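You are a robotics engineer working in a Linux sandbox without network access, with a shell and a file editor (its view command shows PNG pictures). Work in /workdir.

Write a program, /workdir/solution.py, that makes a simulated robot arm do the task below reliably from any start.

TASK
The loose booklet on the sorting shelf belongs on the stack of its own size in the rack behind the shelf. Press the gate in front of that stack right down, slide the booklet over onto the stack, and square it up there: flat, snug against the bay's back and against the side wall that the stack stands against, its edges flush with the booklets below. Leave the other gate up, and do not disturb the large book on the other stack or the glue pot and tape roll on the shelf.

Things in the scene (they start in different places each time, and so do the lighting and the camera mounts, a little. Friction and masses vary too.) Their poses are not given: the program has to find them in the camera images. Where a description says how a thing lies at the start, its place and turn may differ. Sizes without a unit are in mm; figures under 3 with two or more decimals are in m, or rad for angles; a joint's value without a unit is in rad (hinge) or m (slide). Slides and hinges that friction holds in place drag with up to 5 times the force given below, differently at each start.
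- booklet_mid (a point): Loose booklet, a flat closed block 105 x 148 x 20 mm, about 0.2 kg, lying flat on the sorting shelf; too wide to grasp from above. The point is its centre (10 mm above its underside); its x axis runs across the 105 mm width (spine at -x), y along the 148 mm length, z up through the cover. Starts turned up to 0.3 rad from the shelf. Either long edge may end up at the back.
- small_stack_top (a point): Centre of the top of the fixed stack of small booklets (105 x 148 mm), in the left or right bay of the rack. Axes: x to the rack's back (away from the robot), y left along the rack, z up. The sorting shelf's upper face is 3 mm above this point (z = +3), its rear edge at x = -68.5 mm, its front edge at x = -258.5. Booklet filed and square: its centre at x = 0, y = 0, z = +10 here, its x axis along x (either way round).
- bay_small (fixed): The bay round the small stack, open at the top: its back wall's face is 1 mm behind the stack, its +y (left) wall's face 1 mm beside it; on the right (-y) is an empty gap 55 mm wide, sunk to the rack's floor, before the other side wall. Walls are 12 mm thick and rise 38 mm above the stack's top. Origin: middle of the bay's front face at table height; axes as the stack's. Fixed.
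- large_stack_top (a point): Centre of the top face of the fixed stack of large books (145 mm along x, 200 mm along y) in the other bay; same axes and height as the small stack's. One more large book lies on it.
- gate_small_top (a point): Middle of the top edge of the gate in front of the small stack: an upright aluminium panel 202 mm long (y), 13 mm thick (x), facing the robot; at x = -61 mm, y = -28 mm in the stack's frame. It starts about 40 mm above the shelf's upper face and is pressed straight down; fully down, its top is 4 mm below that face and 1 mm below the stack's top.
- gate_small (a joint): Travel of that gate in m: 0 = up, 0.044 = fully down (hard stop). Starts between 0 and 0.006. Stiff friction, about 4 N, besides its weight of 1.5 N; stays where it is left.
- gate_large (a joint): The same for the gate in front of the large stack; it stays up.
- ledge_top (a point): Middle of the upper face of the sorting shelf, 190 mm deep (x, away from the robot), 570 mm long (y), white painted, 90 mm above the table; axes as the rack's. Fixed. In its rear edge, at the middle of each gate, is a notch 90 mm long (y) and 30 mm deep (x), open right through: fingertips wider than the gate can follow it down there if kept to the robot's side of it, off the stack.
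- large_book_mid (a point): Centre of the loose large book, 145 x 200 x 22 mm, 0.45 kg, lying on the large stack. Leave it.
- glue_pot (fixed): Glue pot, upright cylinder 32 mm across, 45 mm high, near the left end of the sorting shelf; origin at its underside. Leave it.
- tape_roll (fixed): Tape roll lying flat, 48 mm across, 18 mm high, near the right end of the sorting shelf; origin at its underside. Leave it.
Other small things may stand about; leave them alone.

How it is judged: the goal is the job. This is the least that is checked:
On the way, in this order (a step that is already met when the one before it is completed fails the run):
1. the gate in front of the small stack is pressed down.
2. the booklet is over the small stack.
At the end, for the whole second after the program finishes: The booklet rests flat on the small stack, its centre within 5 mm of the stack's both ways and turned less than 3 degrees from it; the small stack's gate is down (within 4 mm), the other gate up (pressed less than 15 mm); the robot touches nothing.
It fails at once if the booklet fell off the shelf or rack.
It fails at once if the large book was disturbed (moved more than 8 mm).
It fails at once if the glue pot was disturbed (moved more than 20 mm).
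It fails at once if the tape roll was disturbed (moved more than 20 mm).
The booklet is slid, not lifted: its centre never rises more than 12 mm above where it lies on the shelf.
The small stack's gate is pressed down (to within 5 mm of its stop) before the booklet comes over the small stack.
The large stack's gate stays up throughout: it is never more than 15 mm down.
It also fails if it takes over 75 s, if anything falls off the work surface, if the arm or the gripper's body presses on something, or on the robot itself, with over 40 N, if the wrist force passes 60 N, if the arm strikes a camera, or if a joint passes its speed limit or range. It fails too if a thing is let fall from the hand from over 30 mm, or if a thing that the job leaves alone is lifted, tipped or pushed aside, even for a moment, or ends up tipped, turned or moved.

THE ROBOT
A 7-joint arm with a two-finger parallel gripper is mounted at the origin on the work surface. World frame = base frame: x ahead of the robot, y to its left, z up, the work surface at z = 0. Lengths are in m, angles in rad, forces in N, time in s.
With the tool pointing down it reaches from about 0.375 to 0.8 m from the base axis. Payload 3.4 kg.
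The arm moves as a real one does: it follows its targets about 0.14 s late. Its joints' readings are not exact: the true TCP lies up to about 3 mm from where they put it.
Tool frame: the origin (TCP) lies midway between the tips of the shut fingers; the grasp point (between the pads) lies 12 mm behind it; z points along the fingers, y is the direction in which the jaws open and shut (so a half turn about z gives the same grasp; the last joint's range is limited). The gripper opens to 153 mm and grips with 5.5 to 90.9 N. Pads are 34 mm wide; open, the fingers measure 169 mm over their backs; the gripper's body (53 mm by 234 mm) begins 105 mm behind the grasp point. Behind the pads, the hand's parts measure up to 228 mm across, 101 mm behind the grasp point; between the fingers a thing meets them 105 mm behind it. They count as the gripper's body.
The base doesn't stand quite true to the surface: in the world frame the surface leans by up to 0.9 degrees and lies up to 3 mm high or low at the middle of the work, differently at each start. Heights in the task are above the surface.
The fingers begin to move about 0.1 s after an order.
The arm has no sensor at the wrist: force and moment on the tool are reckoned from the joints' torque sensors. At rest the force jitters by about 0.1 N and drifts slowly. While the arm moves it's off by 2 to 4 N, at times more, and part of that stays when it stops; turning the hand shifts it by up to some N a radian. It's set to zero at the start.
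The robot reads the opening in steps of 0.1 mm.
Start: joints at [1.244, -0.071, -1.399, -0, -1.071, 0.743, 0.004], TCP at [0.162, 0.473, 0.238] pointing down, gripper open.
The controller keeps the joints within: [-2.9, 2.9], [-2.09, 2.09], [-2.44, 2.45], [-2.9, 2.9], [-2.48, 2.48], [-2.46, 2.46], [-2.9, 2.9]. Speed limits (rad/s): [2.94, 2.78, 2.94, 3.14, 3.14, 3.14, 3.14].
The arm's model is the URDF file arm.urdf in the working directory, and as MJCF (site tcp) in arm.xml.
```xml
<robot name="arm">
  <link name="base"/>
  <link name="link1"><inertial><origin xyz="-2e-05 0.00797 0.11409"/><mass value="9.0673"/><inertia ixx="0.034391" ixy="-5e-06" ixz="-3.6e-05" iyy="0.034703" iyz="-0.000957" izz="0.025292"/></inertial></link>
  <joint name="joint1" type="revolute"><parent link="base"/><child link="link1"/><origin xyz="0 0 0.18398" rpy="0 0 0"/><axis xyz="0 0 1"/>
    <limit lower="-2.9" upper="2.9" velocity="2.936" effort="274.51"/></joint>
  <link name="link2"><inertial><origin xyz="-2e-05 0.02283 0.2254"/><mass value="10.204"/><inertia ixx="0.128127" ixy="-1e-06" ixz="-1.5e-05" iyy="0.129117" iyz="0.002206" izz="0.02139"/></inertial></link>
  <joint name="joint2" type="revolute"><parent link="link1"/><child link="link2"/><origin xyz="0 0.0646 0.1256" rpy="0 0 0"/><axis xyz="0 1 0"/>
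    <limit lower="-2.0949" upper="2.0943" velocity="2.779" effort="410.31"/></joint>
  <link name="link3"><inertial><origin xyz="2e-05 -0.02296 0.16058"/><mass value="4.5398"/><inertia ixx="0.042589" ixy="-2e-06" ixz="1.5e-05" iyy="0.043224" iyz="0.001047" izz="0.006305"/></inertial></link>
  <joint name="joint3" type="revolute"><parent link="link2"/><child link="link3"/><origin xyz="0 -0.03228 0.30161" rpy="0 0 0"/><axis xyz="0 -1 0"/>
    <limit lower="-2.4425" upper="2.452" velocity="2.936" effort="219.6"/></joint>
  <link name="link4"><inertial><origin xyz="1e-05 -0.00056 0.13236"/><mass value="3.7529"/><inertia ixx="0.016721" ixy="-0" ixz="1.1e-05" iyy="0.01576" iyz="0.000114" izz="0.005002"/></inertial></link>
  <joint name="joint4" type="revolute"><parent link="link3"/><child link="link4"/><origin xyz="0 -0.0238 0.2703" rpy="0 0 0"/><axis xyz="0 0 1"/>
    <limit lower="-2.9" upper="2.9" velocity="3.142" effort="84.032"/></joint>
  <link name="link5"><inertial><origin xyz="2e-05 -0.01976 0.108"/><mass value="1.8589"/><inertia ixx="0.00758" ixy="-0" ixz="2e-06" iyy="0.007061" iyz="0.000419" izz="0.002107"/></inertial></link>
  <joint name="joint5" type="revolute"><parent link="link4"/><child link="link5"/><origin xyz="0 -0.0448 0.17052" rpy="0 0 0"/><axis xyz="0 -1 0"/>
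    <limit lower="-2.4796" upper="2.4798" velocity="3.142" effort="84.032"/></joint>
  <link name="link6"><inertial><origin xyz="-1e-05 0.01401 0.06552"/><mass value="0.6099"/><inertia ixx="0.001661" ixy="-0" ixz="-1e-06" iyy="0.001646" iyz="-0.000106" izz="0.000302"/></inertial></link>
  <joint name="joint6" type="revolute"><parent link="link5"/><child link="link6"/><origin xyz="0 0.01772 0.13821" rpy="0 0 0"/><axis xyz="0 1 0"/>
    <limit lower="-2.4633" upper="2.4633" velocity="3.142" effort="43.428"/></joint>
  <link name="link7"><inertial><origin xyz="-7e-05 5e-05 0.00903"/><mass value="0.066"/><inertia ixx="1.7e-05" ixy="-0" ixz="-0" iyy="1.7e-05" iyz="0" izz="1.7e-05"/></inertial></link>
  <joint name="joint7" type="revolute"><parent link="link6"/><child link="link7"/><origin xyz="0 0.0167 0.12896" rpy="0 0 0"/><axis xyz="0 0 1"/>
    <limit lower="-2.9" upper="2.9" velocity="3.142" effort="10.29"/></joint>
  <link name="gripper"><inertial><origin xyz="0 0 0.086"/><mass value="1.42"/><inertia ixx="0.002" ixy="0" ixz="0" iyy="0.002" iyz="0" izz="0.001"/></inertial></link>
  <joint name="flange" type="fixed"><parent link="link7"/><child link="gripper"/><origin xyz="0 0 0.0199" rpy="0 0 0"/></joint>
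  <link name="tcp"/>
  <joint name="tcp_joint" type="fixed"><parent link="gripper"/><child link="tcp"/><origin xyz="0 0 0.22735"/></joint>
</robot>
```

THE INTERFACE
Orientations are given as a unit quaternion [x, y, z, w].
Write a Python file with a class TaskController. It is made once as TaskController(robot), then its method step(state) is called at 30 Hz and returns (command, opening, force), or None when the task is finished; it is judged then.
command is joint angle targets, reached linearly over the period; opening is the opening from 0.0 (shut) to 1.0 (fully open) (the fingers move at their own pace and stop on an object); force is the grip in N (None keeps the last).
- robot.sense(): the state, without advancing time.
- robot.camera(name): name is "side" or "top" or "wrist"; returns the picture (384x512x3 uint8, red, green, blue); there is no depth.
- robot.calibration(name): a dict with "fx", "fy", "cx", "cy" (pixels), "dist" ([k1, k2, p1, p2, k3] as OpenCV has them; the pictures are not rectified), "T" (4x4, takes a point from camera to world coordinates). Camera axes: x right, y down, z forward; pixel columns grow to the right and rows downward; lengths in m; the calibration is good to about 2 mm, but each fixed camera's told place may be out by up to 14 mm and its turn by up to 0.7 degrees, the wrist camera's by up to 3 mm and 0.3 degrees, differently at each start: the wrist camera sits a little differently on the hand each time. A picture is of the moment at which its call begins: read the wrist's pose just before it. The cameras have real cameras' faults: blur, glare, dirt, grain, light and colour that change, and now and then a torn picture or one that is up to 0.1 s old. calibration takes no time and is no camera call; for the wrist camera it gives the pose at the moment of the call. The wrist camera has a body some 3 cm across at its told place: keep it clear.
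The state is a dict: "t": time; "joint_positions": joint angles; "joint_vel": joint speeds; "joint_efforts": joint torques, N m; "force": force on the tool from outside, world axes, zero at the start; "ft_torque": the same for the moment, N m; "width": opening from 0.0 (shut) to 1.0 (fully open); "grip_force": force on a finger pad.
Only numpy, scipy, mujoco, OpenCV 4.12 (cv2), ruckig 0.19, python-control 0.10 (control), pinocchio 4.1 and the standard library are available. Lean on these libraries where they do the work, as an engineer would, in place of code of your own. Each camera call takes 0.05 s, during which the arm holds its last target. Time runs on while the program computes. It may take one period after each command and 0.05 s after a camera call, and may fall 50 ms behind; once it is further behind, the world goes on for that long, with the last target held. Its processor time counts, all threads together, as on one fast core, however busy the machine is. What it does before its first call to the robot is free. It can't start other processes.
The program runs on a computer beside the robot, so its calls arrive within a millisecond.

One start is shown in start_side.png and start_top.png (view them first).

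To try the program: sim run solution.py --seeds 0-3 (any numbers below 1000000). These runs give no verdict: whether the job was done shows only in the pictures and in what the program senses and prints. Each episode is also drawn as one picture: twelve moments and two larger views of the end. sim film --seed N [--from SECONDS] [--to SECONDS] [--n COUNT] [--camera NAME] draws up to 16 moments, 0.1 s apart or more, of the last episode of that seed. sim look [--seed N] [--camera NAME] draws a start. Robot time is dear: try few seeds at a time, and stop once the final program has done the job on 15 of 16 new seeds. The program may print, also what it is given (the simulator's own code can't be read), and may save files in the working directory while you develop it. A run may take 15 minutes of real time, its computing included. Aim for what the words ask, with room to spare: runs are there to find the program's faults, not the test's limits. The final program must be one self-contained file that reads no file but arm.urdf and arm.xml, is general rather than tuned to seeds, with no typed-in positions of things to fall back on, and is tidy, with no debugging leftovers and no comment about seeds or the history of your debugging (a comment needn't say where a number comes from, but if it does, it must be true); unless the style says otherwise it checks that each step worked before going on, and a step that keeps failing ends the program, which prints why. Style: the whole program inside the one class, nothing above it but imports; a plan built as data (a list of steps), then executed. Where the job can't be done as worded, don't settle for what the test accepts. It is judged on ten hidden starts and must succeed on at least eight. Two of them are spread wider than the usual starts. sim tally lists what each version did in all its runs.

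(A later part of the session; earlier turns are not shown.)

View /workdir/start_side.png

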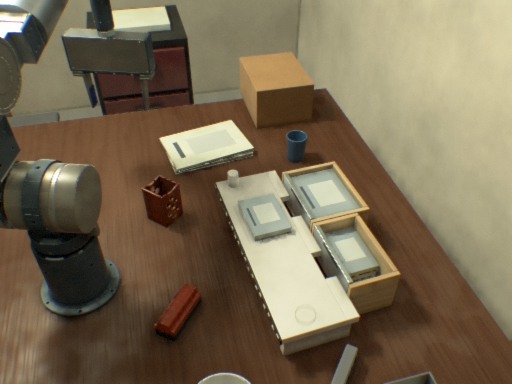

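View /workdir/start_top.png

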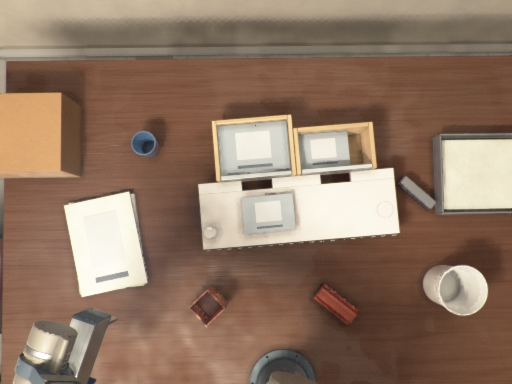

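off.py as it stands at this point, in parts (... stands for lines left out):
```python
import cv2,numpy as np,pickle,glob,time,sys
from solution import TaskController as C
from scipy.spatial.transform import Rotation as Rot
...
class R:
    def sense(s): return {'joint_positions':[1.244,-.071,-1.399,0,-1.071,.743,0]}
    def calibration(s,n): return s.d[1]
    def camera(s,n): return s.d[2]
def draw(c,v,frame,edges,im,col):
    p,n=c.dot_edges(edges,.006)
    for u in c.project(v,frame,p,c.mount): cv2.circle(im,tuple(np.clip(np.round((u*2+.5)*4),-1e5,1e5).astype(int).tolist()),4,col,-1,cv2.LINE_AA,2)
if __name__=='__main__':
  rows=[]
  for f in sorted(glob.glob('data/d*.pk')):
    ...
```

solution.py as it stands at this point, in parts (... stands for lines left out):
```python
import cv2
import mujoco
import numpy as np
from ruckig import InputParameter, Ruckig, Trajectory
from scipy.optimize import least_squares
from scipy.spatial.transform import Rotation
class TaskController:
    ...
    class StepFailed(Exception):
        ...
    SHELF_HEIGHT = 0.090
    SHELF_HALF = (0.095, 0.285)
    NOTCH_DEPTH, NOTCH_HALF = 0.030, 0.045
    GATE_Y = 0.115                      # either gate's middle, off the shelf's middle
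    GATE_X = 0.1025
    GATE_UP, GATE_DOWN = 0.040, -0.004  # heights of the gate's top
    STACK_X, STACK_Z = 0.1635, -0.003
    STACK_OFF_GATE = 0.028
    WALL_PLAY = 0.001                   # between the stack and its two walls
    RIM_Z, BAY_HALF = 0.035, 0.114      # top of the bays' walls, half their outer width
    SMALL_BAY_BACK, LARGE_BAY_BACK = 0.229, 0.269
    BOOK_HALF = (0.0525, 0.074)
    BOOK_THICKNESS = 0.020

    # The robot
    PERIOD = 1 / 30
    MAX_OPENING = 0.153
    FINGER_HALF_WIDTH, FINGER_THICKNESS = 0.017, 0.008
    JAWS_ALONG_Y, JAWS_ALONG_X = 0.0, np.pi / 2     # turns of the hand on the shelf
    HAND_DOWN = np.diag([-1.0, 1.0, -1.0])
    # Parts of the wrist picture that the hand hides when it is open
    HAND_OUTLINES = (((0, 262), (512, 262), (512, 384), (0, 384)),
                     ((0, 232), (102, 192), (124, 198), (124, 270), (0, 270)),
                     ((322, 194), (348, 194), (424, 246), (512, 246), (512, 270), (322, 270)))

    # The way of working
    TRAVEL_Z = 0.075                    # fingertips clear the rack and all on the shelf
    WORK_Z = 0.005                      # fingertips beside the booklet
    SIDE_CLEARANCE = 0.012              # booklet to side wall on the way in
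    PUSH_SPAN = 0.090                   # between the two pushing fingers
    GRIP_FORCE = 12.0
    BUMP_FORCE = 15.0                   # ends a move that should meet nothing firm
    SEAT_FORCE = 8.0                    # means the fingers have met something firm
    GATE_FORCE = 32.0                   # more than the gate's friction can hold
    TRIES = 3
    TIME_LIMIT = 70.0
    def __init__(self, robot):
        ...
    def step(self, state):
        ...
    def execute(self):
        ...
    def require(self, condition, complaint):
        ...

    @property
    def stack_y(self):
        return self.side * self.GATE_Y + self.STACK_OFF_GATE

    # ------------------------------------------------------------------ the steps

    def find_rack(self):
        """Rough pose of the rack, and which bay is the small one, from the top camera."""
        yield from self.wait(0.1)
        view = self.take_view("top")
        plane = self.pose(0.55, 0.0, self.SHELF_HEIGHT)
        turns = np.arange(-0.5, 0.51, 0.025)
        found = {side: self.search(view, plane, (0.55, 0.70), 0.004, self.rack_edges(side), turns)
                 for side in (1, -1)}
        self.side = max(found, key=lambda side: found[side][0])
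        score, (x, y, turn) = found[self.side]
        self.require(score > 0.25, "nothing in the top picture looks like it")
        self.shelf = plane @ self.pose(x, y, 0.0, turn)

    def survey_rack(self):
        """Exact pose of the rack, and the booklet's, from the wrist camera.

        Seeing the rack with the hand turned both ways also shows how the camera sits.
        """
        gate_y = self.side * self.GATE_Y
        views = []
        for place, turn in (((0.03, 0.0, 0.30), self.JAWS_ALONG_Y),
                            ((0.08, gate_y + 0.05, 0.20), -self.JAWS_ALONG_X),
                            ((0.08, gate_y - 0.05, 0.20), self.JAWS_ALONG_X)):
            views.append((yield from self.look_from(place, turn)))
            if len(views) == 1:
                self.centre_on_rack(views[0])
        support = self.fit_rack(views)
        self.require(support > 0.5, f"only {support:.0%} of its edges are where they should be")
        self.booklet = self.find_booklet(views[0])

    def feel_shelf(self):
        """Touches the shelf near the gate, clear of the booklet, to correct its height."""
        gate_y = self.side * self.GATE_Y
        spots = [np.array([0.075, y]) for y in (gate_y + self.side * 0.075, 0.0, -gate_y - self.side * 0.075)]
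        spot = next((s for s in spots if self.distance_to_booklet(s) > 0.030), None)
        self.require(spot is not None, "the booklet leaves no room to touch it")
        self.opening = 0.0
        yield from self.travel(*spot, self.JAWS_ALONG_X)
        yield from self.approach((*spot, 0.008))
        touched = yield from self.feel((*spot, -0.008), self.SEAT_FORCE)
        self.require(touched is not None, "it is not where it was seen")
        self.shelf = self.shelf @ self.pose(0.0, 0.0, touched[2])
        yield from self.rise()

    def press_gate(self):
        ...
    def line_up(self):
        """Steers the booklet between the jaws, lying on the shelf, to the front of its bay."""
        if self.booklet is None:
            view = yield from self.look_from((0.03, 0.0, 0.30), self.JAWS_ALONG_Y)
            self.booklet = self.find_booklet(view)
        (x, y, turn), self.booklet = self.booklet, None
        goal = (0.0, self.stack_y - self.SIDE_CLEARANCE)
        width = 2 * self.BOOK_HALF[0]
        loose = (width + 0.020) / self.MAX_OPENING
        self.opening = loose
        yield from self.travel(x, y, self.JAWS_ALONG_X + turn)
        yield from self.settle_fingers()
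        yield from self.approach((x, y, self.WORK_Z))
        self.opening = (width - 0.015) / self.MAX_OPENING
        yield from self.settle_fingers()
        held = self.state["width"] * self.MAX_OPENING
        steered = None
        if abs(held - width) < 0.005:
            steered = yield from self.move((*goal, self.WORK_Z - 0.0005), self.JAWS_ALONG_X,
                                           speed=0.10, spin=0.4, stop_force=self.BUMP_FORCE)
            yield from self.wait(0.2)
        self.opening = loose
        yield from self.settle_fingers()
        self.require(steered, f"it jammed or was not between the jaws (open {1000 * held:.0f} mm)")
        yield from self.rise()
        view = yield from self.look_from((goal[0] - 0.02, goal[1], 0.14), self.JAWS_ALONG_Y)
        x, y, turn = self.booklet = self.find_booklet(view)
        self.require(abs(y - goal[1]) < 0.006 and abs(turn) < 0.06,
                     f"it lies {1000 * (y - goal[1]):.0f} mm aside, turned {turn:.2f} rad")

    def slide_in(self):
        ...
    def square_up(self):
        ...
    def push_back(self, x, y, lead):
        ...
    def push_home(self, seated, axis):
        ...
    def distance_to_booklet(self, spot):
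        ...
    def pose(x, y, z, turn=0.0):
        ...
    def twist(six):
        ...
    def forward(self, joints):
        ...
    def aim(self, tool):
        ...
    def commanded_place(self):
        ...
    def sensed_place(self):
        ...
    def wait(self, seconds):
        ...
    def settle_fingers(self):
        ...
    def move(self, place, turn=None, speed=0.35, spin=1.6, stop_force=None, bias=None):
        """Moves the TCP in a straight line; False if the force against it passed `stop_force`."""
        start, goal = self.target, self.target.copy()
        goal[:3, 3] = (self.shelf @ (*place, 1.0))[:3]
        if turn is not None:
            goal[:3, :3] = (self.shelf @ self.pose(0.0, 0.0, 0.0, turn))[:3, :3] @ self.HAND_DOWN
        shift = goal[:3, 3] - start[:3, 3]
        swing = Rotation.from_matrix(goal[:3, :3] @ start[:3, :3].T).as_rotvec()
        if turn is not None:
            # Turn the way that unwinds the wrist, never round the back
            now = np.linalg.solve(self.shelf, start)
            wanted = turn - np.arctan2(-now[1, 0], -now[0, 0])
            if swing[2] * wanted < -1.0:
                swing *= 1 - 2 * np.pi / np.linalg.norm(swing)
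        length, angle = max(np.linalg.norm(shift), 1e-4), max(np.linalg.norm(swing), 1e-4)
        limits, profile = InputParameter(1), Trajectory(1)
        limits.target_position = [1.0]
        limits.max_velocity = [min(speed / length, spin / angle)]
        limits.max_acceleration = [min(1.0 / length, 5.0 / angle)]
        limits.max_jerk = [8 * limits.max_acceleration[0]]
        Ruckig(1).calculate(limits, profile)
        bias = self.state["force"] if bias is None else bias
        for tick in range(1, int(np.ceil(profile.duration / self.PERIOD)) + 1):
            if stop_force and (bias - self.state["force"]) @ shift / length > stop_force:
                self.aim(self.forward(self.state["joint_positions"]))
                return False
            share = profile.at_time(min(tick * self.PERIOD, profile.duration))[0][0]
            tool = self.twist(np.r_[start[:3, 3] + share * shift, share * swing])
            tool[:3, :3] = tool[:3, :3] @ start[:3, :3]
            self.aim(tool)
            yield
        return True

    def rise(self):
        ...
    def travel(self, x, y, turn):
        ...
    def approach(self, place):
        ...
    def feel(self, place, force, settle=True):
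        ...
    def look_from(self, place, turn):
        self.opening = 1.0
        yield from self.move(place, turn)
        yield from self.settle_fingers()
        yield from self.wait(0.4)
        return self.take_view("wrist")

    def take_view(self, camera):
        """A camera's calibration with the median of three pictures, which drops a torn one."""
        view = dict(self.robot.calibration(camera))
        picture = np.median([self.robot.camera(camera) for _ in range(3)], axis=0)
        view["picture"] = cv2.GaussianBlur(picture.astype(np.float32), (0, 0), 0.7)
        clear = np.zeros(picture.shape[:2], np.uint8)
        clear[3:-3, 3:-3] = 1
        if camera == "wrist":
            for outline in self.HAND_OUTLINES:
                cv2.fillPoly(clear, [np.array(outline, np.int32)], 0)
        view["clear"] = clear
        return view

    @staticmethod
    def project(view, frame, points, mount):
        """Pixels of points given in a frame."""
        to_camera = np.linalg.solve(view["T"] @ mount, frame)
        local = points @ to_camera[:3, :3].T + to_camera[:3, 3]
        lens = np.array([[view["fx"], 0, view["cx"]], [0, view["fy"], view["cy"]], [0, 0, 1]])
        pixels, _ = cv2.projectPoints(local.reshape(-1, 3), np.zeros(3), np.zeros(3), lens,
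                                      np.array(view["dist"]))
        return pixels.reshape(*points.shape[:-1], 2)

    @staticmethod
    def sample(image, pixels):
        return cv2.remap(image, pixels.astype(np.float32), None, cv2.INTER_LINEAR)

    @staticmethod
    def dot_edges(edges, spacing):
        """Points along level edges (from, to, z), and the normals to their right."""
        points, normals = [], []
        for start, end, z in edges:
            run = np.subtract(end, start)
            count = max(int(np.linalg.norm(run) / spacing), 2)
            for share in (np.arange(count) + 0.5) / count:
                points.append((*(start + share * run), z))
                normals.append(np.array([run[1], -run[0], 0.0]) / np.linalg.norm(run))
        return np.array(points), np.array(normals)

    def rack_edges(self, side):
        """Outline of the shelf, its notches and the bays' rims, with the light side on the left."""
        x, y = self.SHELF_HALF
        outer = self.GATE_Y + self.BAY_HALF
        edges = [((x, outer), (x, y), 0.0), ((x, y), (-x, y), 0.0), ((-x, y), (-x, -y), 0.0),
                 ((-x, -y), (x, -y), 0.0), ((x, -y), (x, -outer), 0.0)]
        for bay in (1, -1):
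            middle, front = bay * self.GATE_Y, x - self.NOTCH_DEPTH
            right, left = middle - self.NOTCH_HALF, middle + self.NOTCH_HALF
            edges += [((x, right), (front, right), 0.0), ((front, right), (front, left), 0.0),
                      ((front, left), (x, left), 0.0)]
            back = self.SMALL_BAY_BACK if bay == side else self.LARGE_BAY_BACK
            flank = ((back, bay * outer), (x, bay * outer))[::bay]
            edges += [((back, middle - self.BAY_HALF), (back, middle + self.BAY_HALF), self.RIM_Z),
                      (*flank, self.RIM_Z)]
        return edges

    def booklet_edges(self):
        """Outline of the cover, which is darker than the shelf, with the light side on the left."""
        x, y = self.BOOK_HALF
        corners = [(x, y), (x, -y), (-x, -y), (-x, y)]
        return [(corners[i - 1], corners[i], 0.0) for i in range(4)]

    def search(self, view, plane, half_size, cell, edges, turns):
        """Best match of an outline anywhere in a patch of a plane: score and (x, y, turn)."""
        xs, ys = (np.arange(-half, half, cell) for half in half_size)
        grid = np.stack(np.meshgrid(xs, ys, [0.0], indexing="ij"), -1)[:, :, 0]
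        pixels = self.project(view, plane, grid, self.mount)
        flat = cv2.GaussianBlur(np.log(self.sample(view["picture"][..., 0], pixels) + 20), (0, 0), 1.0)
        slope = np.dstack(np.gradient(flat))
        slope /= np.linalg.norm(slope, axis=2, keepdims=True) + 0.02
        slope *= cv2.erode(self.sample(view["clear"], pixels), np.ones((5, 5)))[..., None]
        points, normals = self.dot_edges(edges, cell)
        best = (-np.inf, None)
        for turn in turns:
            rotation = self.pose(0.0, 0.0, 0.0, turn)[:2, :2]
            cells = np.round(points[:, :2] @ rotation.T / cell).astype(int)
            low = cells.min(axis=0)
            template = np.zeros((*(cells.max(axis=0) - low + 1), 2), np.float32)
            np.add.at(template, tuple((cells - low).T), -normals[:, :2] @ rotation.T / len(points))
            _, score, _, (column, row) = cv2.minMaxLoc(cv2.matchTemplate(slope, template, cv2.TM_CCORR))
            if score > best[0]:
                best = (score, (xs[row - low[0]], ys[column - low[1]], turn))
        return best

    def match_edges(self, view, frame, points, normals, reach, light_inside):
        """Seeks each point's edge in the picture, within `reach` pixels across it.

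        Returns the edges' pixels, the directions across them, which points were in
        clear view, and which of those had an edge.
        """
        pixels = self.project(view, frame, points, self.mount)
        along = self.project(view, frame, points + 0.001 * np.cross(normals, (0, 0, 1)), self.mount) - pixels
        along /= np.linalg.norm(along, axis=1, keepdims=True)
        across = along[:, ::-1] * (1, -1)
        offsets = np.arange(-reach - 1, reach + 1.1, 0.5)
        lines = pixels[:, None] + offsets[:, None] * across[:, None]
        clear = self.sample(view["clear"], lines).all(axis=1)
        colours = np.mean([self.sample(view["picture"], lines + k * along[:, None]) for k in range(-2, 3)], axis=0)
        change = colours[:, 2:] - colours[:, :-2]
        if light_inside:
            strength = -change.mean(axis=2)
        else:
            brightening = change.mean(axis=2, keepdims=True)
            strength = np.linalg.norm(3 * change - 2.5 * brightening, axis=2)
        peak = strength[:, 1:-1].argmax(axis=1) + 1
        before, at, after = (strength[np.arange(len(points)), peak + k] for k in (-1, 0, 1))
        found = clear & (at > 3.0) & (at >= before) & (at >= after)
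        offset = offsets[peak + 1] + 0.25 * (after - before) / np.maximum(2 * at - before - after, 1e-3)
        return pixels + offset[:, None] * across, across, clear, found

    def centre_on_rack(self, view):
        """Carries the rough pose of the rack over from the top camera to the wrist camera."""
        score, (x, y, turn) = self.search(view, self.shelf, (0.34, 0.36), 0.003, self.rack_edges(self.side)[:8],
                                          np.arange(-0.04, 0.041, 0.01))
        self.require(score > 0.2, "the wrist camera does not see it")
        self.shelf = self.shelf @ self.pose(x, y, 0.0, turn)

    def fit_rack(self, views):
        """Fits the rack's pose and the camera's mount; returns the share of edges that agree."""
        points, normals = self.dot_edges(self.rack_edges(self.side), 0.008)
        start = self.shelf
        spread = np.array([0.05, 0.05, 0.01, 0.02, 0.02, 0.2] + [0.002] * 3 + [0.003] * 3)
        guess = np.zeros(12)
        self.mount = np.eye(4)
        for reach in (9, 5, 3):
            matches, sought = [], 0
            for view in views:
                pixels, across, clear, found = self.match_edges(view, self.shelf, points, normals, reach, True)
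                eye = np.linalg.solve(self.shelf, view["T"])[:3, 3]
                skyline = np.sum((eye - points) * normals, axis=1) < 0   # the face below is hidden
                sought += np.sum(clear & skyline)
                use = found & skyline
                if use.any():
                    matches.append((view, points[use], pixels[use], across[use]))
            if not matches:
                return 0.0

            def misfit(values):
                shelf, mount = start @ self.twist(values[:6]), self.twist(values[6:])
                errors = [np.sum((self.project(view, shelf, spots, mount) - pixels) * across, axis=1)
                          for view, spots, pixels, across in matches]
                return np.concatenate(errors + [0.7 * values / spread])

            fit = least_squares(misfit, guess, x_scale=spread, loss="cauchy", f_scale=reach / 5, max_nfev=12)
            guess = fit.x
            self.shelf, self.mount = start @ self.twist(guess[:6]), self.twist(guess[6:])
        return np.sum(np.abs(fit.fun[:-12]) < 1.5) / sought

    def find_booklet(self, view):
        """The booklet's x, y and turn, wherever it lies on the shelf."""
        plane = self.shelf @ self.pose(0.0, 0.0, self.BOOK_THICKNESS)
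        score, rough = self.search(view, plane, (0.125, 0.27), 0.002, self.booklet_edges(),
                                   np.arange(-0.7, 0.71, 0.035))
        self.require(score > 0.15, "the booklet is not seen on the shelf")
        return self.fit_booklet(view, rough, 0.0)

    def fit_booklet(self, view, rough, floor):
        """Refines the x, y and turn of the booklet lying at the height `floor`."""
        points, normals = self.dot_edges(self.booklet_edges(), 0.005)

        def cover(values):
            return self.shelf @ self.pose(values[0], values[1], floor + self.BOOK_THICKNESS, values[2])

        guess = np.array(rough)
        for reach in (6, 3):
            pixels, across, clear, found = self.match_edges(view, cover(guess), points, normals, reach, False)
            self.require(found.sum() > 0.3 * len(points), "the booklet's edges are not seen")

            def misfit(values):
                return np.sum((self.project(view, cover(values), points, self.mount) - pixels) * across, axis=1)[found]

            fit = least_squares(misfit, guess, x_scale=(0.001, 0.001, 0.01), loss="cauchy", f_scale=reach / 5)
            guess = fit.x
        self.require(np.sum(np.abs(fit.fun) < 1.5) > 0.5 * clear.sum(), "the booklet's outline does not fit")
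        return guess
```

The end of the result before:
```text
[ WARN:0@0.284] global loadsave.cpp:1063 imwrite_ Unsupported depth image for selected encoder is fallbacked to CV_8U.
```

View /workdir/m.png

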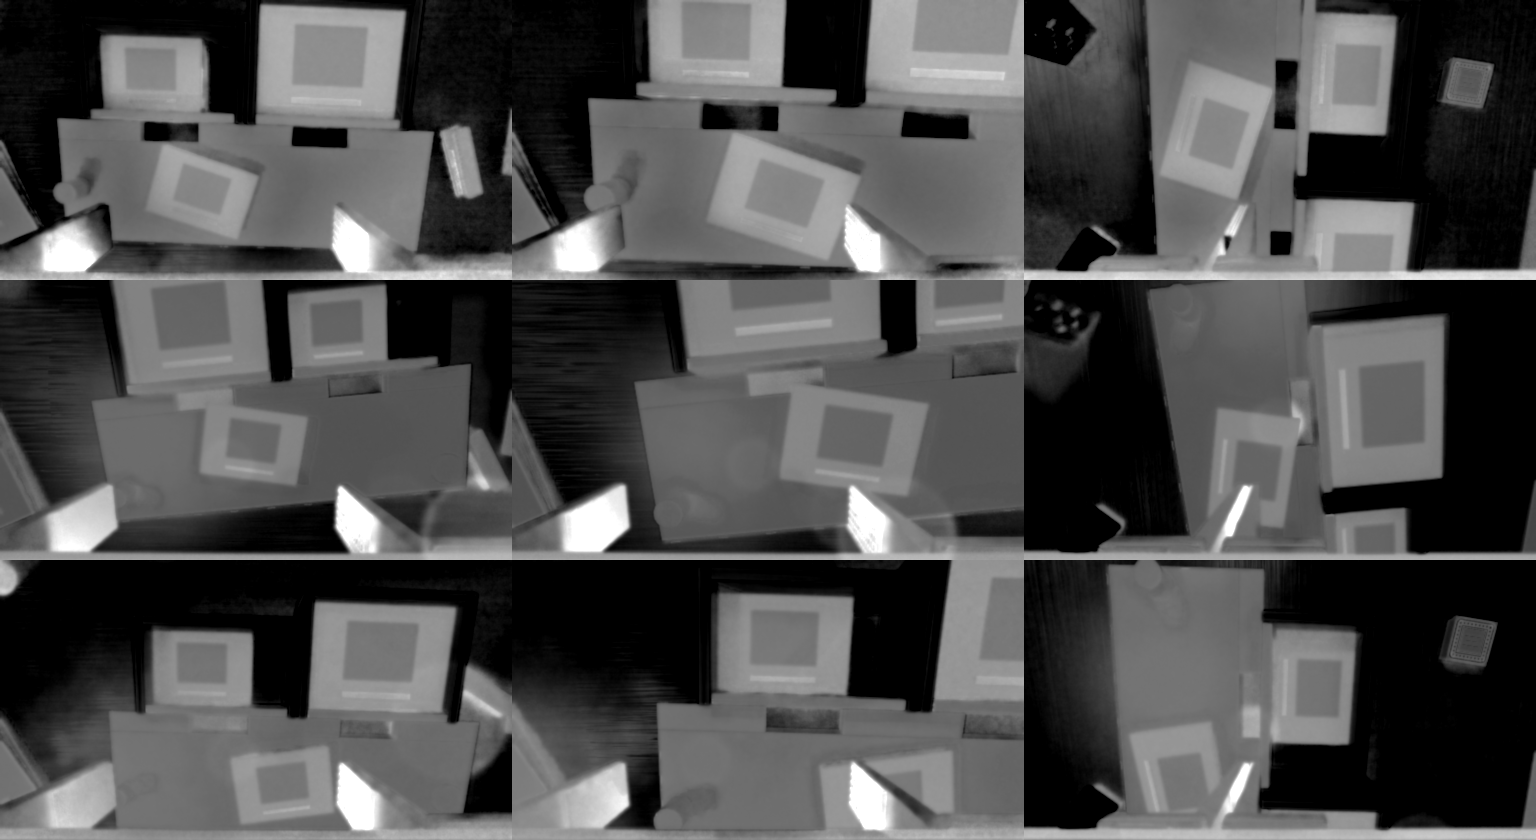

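```bash
cd /workdir; python3 - <<'E'
s=open('solution.py').read()
a=s.index('    def take_view'); 
s=s[:a]+'''    def take_view(self, camera):
        """A camera's calibration and undistorted picture, as brightness and as blueness.

        The median of three pictures drops a torn one. Shadows hardly show in the blueness.
        """
        view = dict(self.robot.calibration(camera))
        picture = np.median([self.robot.camera(camera) for _ in range(3)], axis=0).astype(np.float32)
        clear = np.zeros(picture.shape[:2], np.uint8)
        clear[3:-3, 3:-3] = 1
        if camera == "wrist":
            for outline in self.HAND_OUTLINES:
                cv2.fillPoly(clear, [np.array(outline, np.int32)], 0)
        lens = np.array([[view["fx"], 0, view["cx"]], [0, view["fy"], view["cy"]], [0, 0, 1]])
        picture, clear = (cv2.undistort(image, lens, np.array(view["dist"])) for image in (picture, clear))
        picture = cv2.GaussianBlur(picture, (0, 0), 0.7)
        view.update(lens=lens, clear=clear, brightness=picture.mean(axis=2) / 255,
                    blueness=2 * np.log((picture[..., 2] + 10) / (picture[..., 0] + 10)))
        return view

    @staticmethod
    def project(view, frame, points, mount):
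        """Pixels of points given in a frame."""
        camera = view["lens"] @ np.linalg.solve(view["T"] @ mount, frame)[:3]
        rays = points @ camera[:, :3].T + camera[:, 3]
        return rays[..., :2] / rays[..., 2:]

    @staticmethod
    def sample(image, pixels):
        return cv2.remap(image, pixels.astype(np.float32), None, cv2.INTER_LINEAR)

    @staticmethod
    def dot_edges(edges, spacing):
        """Points along level edges (from, to, z), and the normals to their right."""
        points, normals = [], []
        for start, end, z in edges:
            run = np.subtract(end, start)
            count = max(int(np.linalg.norm(run) / spacing), 2)
            for share in (np.arange(count) + 0.5) / count:
                points.append((*(start + share * run), z))
                normals.append(np.array([run[1], -run[0], 0.0]) / np.linalg.norm(run))
        return np.array(points), np.array(normals)

    def rack_edges(self, side):
        """Outline of the shelf, its notches and the bays' rims, the brighter side on the left."""
        x, y = self.SHELF_HALF
        outer = self.GATE_Y + self.BAY_HALF
        edges = [((x, outer), (x, y), 0.0), ((x, y), (-x, y), 0.0), ((-x, y), (-x, -y), 0.0),
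                 ((-x, -y), (x, -y), 0.0), ((x, -y), (x, -outer), 0.0)]
        for bay in (1, -1):
            middle, front = bay * self.GATE_Y, x - self.NOTCH_DEPTH
            right, left = middle - self.NOTCH_HALF, middle + self.NOTCH_HALF
            edges += [((x, right), (front, right), 0.0), ((front, right), (front, left), 0.0),
                      ((front, left), (x, left), 0.0)]
            back = self.SMALL_BAY_BACK if bay == side else self.LARGE_BAY_BACK
            flank = ((back, bay * outer), (x, bay * outer))[::bay]
            edges += [((back, middle - self.BAY_HALF), (back, middle + self.BAY_HALF), self.RIM_Z),
                      (*flank, self.RIM_Z)]
        return edges

    def booklet_edges(self):
        """Outlines of the cover and of its label, the bluer side on the left."""
        signs = np.array([(1, 1), (-1, 1), (-1, -1), (1, -1)])
        cover, label = signs * self.BOOK_HALF, signs[::-1] * self.LABEL_HALF + self.LABEL_CENTRE
        return [(corners[i - 1], corners[i], 0.0) for corners in (cover, label) for i in range(4)]

    def search(self, view, channel, plane, edges, cell, shifts, turns):
        """Best match of an outline within `shifts` of a plane's origin: score and (x, y, turn)."""
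        points, normals = self.dot_edges(edges, cell)
        radius = np.linalg.norm(points[:, :2], axis=1).max()
        size, span = int(radius / cell) + 1, (np.array(shifts) / cell).astype(int)
        xs, ys = (cell * np.arange(-size - n, size + n + 1) for n in span)
        grid = np.stack(np.meshgrid(xs, ys, [0.0], indexing="ij"), -1)[:, :, 0]
        pixels = self.project(view, plane, grid, self.mount)
        slope = np.dstack(np.gradient(cv2.GaussianBlur(self.sample(view[channel], pixels), (0, 0), 1.0)))
        slope /= np.linalg.norm(slope, axis=2, keepdims=True) + 0.03
        slope *= cv2.erode(self.sample(view["clear"], pixels), np.ones((5, 5)))[..., None]
        best = (-np.inf, None)
        for turn in turns:
            rotation = self.pose(0.0, 0.0, 0.0, turn)[:2, :2]
            cells = np.round(points[:, :2] @ rotation.T / cell).astype(int) + size
            template = np.zeros((2 * size + 1, 2 * size + 1, 2), np.float32)
            np.add.at(template, tuple(cells.T), -normals[:, :2] @ rotation.T / len(points))
            _, score, _, (column, row) = cv2.minMaxLoc(cv2.matchTemplate(slope, template, cv2.TM_CCORR))
            if score > best[0]:
                best = (score, (xs[row + size], ys[column + size], turn))
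        return best

    def match_edges(self, view, channel, frame, points, normals, reach):
        """Seeks each point's edge in the picture, within `reach` pixels across it.

        Returns the edges' pixels, the directions across them, which points were in
        clear view, and which of those had an edge.
        """
        pixels = self.project(view, frame, points, self.mount)
        along = self.project(view, frame, points + 0.001 * np.cross(normals, (0, 0, 1)), self.mount) - pixels
        along /= np.linalg.norm(along, axis=1, keepdims=True)
        across = along[:, ::-1] * (1, -1)
        offsets = np.arange(-reach - 1, reach + 1.1, 0.5)
        lines = pixels[:, None] + offsets[:, None] * across[:, None]
        clear = self.sample(view["clear"], lines).all(axis=1)
        values = np.mean([self.sample(view[channel], lines + k * along[:, None]) for k in range(-2, 3)], axis=0)
        drop = values[:, :-2] - values[:, 2:]
        peak = drop[:, 1:-1].argmax(axis=1) + 1
        before, at, after = (drop[np.arange(len(points)), peak + k] for k in (-1, 0, 1))
        found = clear & (at > 0.012) & (at >= before) & (at >= after)
        offset = offsets[peak + 1] + 0.25 * (after - before) / np.maximum(2 * at - before - after, 1e-6)
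        return pixels + offset[:, None] * across, across, clear, found

    def centre_on_rack(self, view):
        """Carries the rough pose of the rack over from the top camera to the wrist camera."""
        score, (x, y, turn) = self.search(view, "brightness", self.shelf, self.rack_edges(self.side), 0.003,
                                          (0.05, 0.05), np.arange(-0.04, 0.041, 0.01))
        self.require(score > 0.15, "the wrist camera does not see it")
        self.shelf = self.shelf @ self.pose(x, y, 0.0, turn)

'''+s[s.index('    def fit_rack'):]
s=s.replace('self.match_edges(view, self.shelf, points, normals, reach, True)','self.match_edges(view, "brightness", self.shelf, points, normals, reach)')
s=s.replace('self.match_edges(view, cover(guess), points, normals, reach, False)','self.match_edges(view, "blueness", cover(guess), points, normals, reach)')
s=s.replace('''self.search(view, plane, (0.125, 0.27), 0.002, self.booklet_edges(),
                                   np.arange(-0.7, 0.71, 0.035))''','''self.search(view, "blueness", plane, self.booklet_edges(), 0.0025,
                                   (0.06, 0.21), np.arange(-0.7, 0.71, 0.05))''')
s=s.replace('''self.search(view, plane, (0.55, 0.70), 0.004, self.rack_edges(side), turns)''','''self.search(view, "brightness", plane, self.rack_edges(side), 0.005, (0.22, 0.35), turns)''')
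s=s.replace('''    BOOK_THICKNESS = 0.020
''','''    BOOK_THICKNESS = 0.020
    LABEL_HALF, LABEL_CENTRE = (0.029, 0.037), (0.005, 0.0)     # on the booklet's cover
''')
open('solution.py','w').write(s)
E
cat >> off.py <<'E'
  for f in sorted(glob.glob('data/d*.pk')):
    D=pickle.load(open(f,'rb')); r=R(); c=C(r); r.d=D[0]; v=c.take_view('top')
    print([c.search(v,'brightness',c.pose(.55,0,.09),c.rack_edges(s),.005,(.22,.35),np.arange(-.5,.51,.025)) for s in (1,-1)])
    list(c.find_rack()); V=[]
    for i in (4,6,7,8,10): r.d=D[i]; V.append(c.take_view('wrist'))
    c.centre_on_rack(V[0]); c.fit_rack(V); v=V[0]; b=c.find_booklet(v)
    for e in c.booklet_edges():
        p,n=c.dot_edges([e],.005); F=c.shelf@c.pose(b[0],b[1],.02,b[2]); px,ac,cl,fo=c.match_edges(v,'blueness',F,p,n,3)
        print(np.round(np.median(np.sum((px-c.project(v,F,p,c.mount))*ac,1)[fo]),2),end=' ')
    print()
E
python3 off.py
```

View /workdir/m.png

```text
[-0.0654 -0.0236 -0.2069]
[-0.0654 -0.0236 -0.2069]
side 1 [0.485 0.015 0.09 ] 1.1613123440000002
[ 0.4961 -0.0036  0.09  ] 0.183513724
0.9814814814814815 [ 0.4965 -0.0025  0.0886] [-0.0019  0.0181 -0.0362] [ 0.0008 -0.0023 -0.0002] [-0.0014  0.0029  0.0022] 0.46667724899999996
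[-0.0078  0.0628 -0.2856] 0.4281707670000001
[-0.0081  0.0631 -0.2907] 0.3762319889999999
[-0.0078  0.0627 -0.2873] 0.262524902
Traceback (most recent call last):
  File "/workdir/off.py", line 28, in <module>
    im=cv2.resize(v['picture'].astype('u1'),None,fx=2,fy=2)
                  ~^^^^^^^^^^^
KeyError: 'picture'
```

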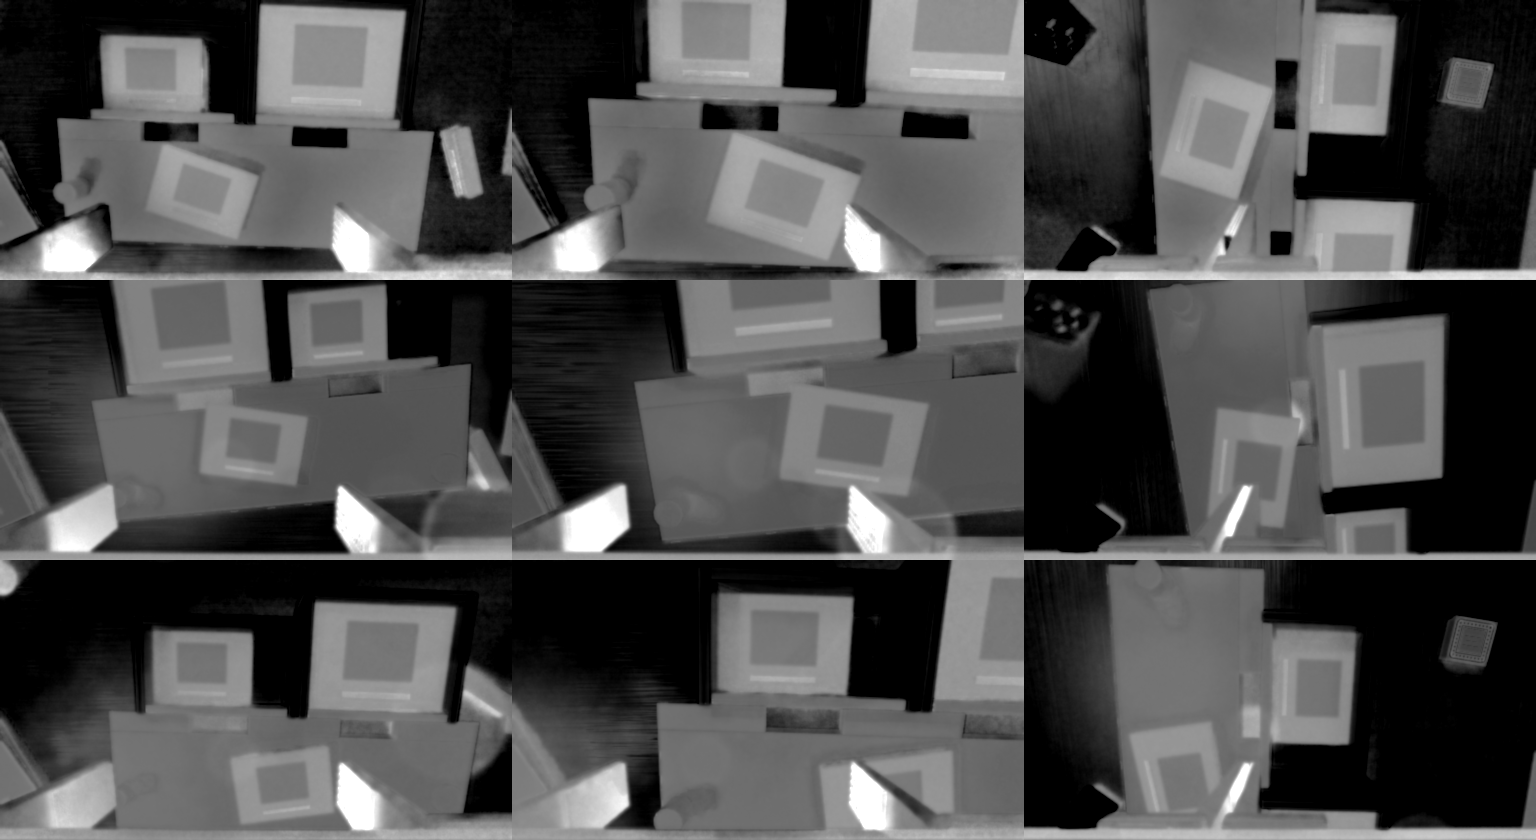

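```bash
cd /workdir; sed -i "s/im=cv2.resize(v\['picture'\].astype('u1'),None,fx=2,fy=2)/im=cv2.resize(np.dstack([v['brightness']*255]*3).astype('u1'),None,fx=2,fy=2)/" off.py; python3 off.py
```

View /workdir/m.png

```text
[-0.0654 -0.0236 -0.2069]
[-0.0654 -0.0236 -0.2069]
side 1 [0.485 0.015 0.09 ] 1.073412952
[ 0.4961 -0.0036  0.09  ] 0.137908704
0.9814814814814815 [ 0.4965 -0.0025  0.0886] [-0.0019  0.0181 -0.0362] [ 0.0008 -0.0023 -0.0002] [-0.0014  0.0029  0.0022] 0.21092520599999975
[-0.0078  0.0628 -0.2856] 0.19583604199999982
[-0.0081  0.0631 -0.2907] 0.17523152799999941
[-0.0078  0.0627 -0.2873] 0.23030580899999986
[-0.0654 -0.0236 -0.2069]
[-0.0654 -0.0236 -0.2069]
side -1 [ 0.55  -0.065  0.09 ] 1.2010974340000002
[ 0.5282 -0.0581  0.09  ] 0.14697540799999942
0.9595782073813708 [ 0.5306 -0.0632  0.0853] [0.011  0.0009 0.0967] [-0.001  -0.0037 -0.0003] [-0.0038 -0.0006 -0.0011] 0.26529638600000016
[ 0.0073  0.0495 -0.2377] 0.2683158429999999
[ 0.007   0.0501 -0.2365] 0.24405399599999988
[ 0.0072  0.0495 -0.2328] 0.24097414999999955
[-0.0654 -0.0236 -0.2069]
[-0.0654 -0.0236 -0.2069]
side 1 [ 0.46 -0.07  0.09] 1.05267074
[ 0.454  -0.0697  0.09  ] 0.14867043599999974
0.9953488372093023 [ 0.4454 -0.0738  0.0895] [-0.0069  0.015  -0.0296] [-0.0017 -0.0022 -0.0002] [-0.0071  0.0001  0.0001] 0.18013548000000057
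[-0.0088  0.0138  0.1709] 0.16729992199999977
[-0.0098  0.0141  0.1666] 0.21453305800000066
[-0.0092  0.0138  0.1641] 0.20006779500000071
[(0.7651834487915039, (np.float64(-0.065), np.float64(0.015), np.float64(-0.0499999999999996))), (0.632506251335144, (np.float64(-0.065), np.float64(0.015), np.float64(-0.0499999999999996)))]
0.2 -0.15 0.24 0.11 -0.17 0.13 -0.12 -0.52 
[(0.6063854098320007, (np.float64(-0.005), np.float64(-0.06), np.float64(0.07500000000000051))), (0.6881171464920044, (np.float64(0.0), np.float64(-0.065), np.float64(0.10000000000000053)))]
-0.23 0.12 0.19 0.06 -0.94 -0.4 0.34 -0.35 
[(0.7975654006004333, (np.float64(-0.09), np.float64(-0.07), np.float64(-0.0499999999999996))), (0.6032661199569702, (np.float64(-0.09), np.float64(-0.07), np.float64(-0.0499999999999996)))]
0.95 -0.01 0.6 0.03 -0.08 -0.46 -0.44 -0.4
```

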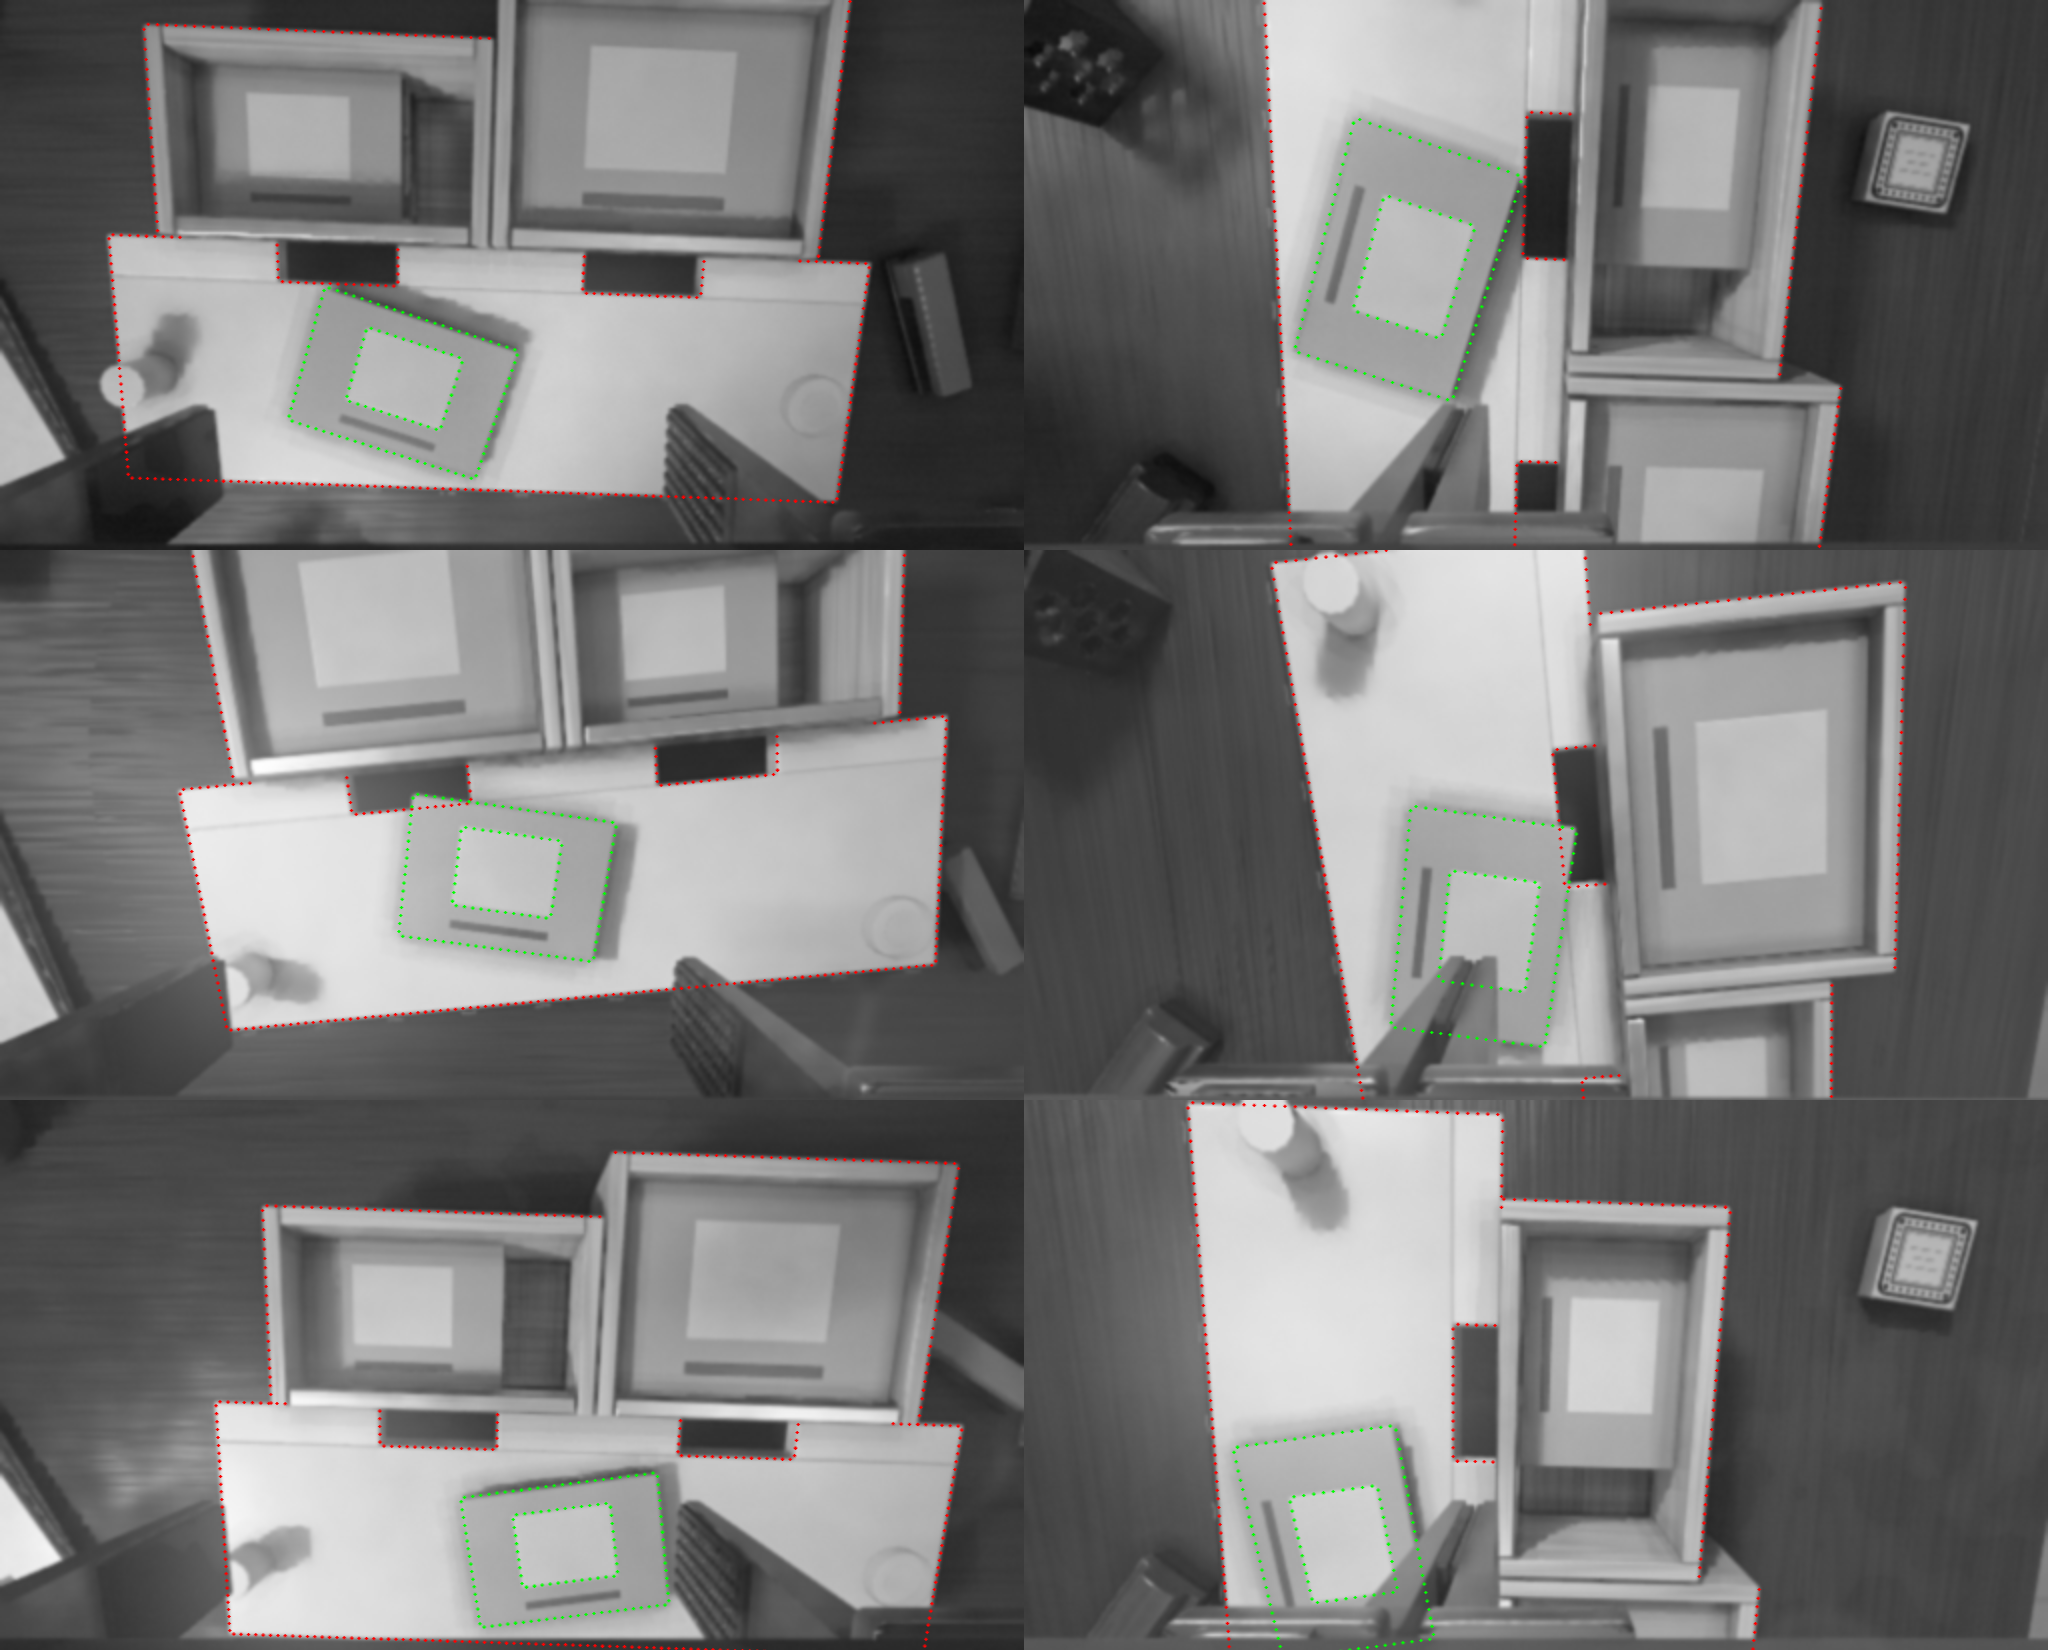

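```bash
cd /workdir; python3 - <<'E'
s=open('solution.py').read()
a=s.index('        if turn is not None:\n            # Turn the way'); b=s.index('        length, angle =')
s=s[:a]+s[b:]
a=s.index('    def find_rack'); b=s.index('    def feel_shelf')
s=s[:a]+'''    def find_rack(self):
        """Rough pose of the rack from the top camera."""
        yield from self.wait(0.1)
        self.shelf, _ = self.search_rack(self.take_view("top"), self.pose(*self.WORKSPACE_MIDDLE, self.SHELF_HEIGHT),
                                         0.005, (0.22, 0.35), np.arange(-0.5, 0.51, 0.025))

    def survey_rack(self):
        """Exact pose of the rack, its small bay and the booklet from the wrist camera.

        Seeing the rack with the hand turned both ways also shows how the camera sits.
        """
        overview = yield from self.look_from(self.OVERVIEW, self.JAWS_ALONG_Y)
        self.shelf, self.side = self.search_rack(overview, self.shelf, 0.003, (0.05, 0.05),
                                                 np.arange(-0.04, 0.041, 0.01))
        gate_y = self.side * self.GATE_Y
        views = [overview,
                 (yield from self.look_from((0.08, gate_y, 0.20), self.JAWS_ALONG_Y)),
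                 (yield from self.look_from((0.08, gate_y - 0.03, 0.20), self.JAWS_ALONG_X))]
        support = self.fit_rack(views)
        self.require(support > 0.7, f"only {support:.0%} of its edges are where they should be")
        self.booklet = self.find_booklet(overview)

'''+s[b:]
a=s.index('    def centre_on_rack'); b=s.index('    def fit_rack')
s=s[:a]+'''    def search_rack(self, view, plane, cell, shifts, turns):
        """Rough pose of the shelf, and the side that its small bay is on."""
        found = {side: self.search(view, "brightness", plane, self.rack_edges(side), cell, shifts, turns)
                 for side in (1, -1)}
        side = max(found, key=lambda key: found[key][0])
        score, (x, y, turn) = found[side]
        self.require(score > 0.3, "nothing in the picture looks like it")
        return plane @ self.pose(x, y, 0.0, turn), side

'''+s[b:]
s=s.replace("look_from((0.03, 0.0, 0.30), self","look_from(self.OVERVIEW, self")
s=s.replace('''    TRAVEL_Z =''','''    OVERVIEW = (0.045, 0.0, 0.32)       # from here the wrist camera sees the whole rack
    TRAVEL_Z =''',1)
s=s.replace('''    MAX_OPENING =''','''    WORKSPACE_MIDDLE = (0.55, 0.0)      # world; the search for the rack spreads from here
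    MAX_OPENING =''',1)
s=s.replace('''        radius = np.linalg.norm(points[:, :2], axis=1).max()
        size, span = int(radius / cell) + 1,''','''        eye = np.linalg.solve(plane, view["T"])[:3, 3]
        lift = points[:, 2:] / (eye[2] - points[:, 2:])     # raised edges seem further from the eye
        radius = 1.1 * np.linalg.norm(points[:, :2], axis=1).max()
        size, span = int(radius / cell) + 1,''')
s=s.replace('''            cells = np.round(points[:, :2] @ rotation.T / cell).astype(int) + size
''','''            turned = points[:, :2] @ rotation.T
            cells = np.round((turned + lift * (turned - eye[:2])) / cell).astype(int) + size
''')
open('solution.py','w').write(s)
E
cat > hooks.txt <<'E'

import pickle as _pk, time as _tm
_Base = TaskController
class TaskController(_Base):
    def __init__(s, robot):
        np.set_printoptions(precision=4, suppress=True, linewidth=160)
        s.L=[]; s.V=[]; s.fn=f'data/r{_tm.time_ns()}.pk'
        super().__init__(robot)
        def wrap(n,a):
            def g():
                print(f"[{s.state['t']:.1f}] {n}"); yield from a()
            return g
        s.plan[:]=[(n,wrap(n,a)) for n,a in s.plan]
    def step(s, st):
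        r=super().step(st)
        if s.shelf is not None: s.L.append(np.r_[st['t'],s.commanded_place(),s.sensed_place(),st['force'],st['width']*153,st['grip_force']])
        if r is None: print('end',st['t'],s.fn); _pk.dump((np.array(s.L),s.V),open(s.fn,'wb'))
        return r
    def feel(s,p,f,*a,**k):
        r=yield from super().feel(p,f,*a,**k); print('   feel goal',np.array(p)*1000,'got',None if r is None else r*1000,'F',s.state['force']); return r
    def search(s,*a):
        r=super().search(*a); print('   search',a[1],round(r[0],2),np.array(r[1])); return r
    def fit_rack(s,v):
        r=super().fit_rack(v); print('   rack',round(r,2),s.side,s.shelf[:3,3],Rotation.from_matrix(s.shelf[:3,:3]).as_rotvec(),s.mount[:3,3]*1000); return r
    def fit_booklet(s,v,ro,fl):
        s.V.append((v,s.shelf,s.mount,ro,fl))
        r=super().fit_booklet(v,ro,fl); print('   booklet',r*1000,'rel stack',(r[:2]-(s.STACK_X,s.stack_y))*1000); return r
E
cat > run.sh <<'E'
cat solution.py hooks.txt > dev.py; sim run dev.py --seeds $1
E
cat > plot.py <<'E'
import pickle,glob,sys,numpy as np
np.set_printoptions(precision=1,suppress=True,linewidth=170,threshold=100000)
L,V=pickle.load(open(sorted(glob.glob('data/r*.pk'))[int(sys.argv[1])],'rb'))
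L[:,1:7]*=1000
m=(L[:,0]>float(sys.argv[2]))&(L[:,0]<float(sys.argv[3])); print(L[m][::int(sys.argv[4])])
E
bash run.sh 1
```

```text
seed 1: ran (50.33 s, 0.31 s of it while the program computed)
  peaks (forces smoothed over 0.04 s; joint_speed as a share of its limit): {'wrist_N': 34.98, 'joint_speed': 0.52}
  printed:
    [0.0] find the rack
       search brightness 0.8 [-0.065  0.02  -0.05 ]
       search brightness 0.67 [-0.065  0.015 -0.05 ]
    [0.1] survey the rack
       search brightness 0.66 [ 0.012 -0.018  0.01 ]
       search brightness 0.51 [ 0.012 -0.018  0.   ]
       rack 1.0 1 [ 0.4964 -0.0028  0.0883] [-0.0024  0.018  -0.0368] [ 0.5601 -2.3837 -0.235 ]
       search blueness 0.56 [-0.0075  0.0625 -0.3   ]
       booklet [  -7.9984   62.9855 -289.6491] rel stack [-171.4984  -80.0145]
    [6.6] feel the shelf's height
       feel goal [ 75. 190.  -8.] got [ 74.9192 190.037    2.084 ] F [1.7394 2.0449 8.1468]
    [11.2] press the gate down
       feel goal [ 97.5 115.   -8. ] got None F [-7.7262  2.1863 29.3784]
    Could not press the gate down: the fingers missed it.
    [16.7] press the gate down
       feel goal [ 97.5 115.   -8. ] got [ 97.5616 115.0069  -4.2138] F [-7.5739 -0.883  33.427 ]
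    [21.5] line the booklet up with the bay
       search blueness 0.62 [0.0025 0.1325 0.    ]
       booklet [  2.2219 131.3359  -0.3973] rel stack [-161.2781  -11.6641]
    [28.1] slide the booklet onto the stack
       feel goal [100.     131.3359   5.    ] got [ 94.4803 131.2721   5.0012] F [-17.0093   2.4843   7.8965]
    [35.8] square the booklet up
       feel goal [163.5  67.    5. ] got [163.4014  58.9555   4.8778] F [-6.2257 -9.9415  3.8985]
    Could not square the booklet up: it stopped 3 mm short of the wall.
    [40.5] square the booklet up
       feel goal [163.5  67.    5. ] got [163.4456  58.9109   4.8824] F [-4.8109 -7.3522 -1.3317]
    Could not square the booklet up: it stopped 3 mm short of the wall.
    [44.7] square the booklet up
       feel goal [163.5  67.    5. ] got [163.4015  58.9248   4.8834] F [-5.1141 -7.8976  0.7293]
    Could not square the booklet up: it stopped 3 mm short of the wall.
    Stopped: failed 3 times to square the booklet up.
    end 49.025 data/r1799215601591656142.pk
seed 1 drawn, picture: /workdir/pics/film_5_1.png
1 run
```

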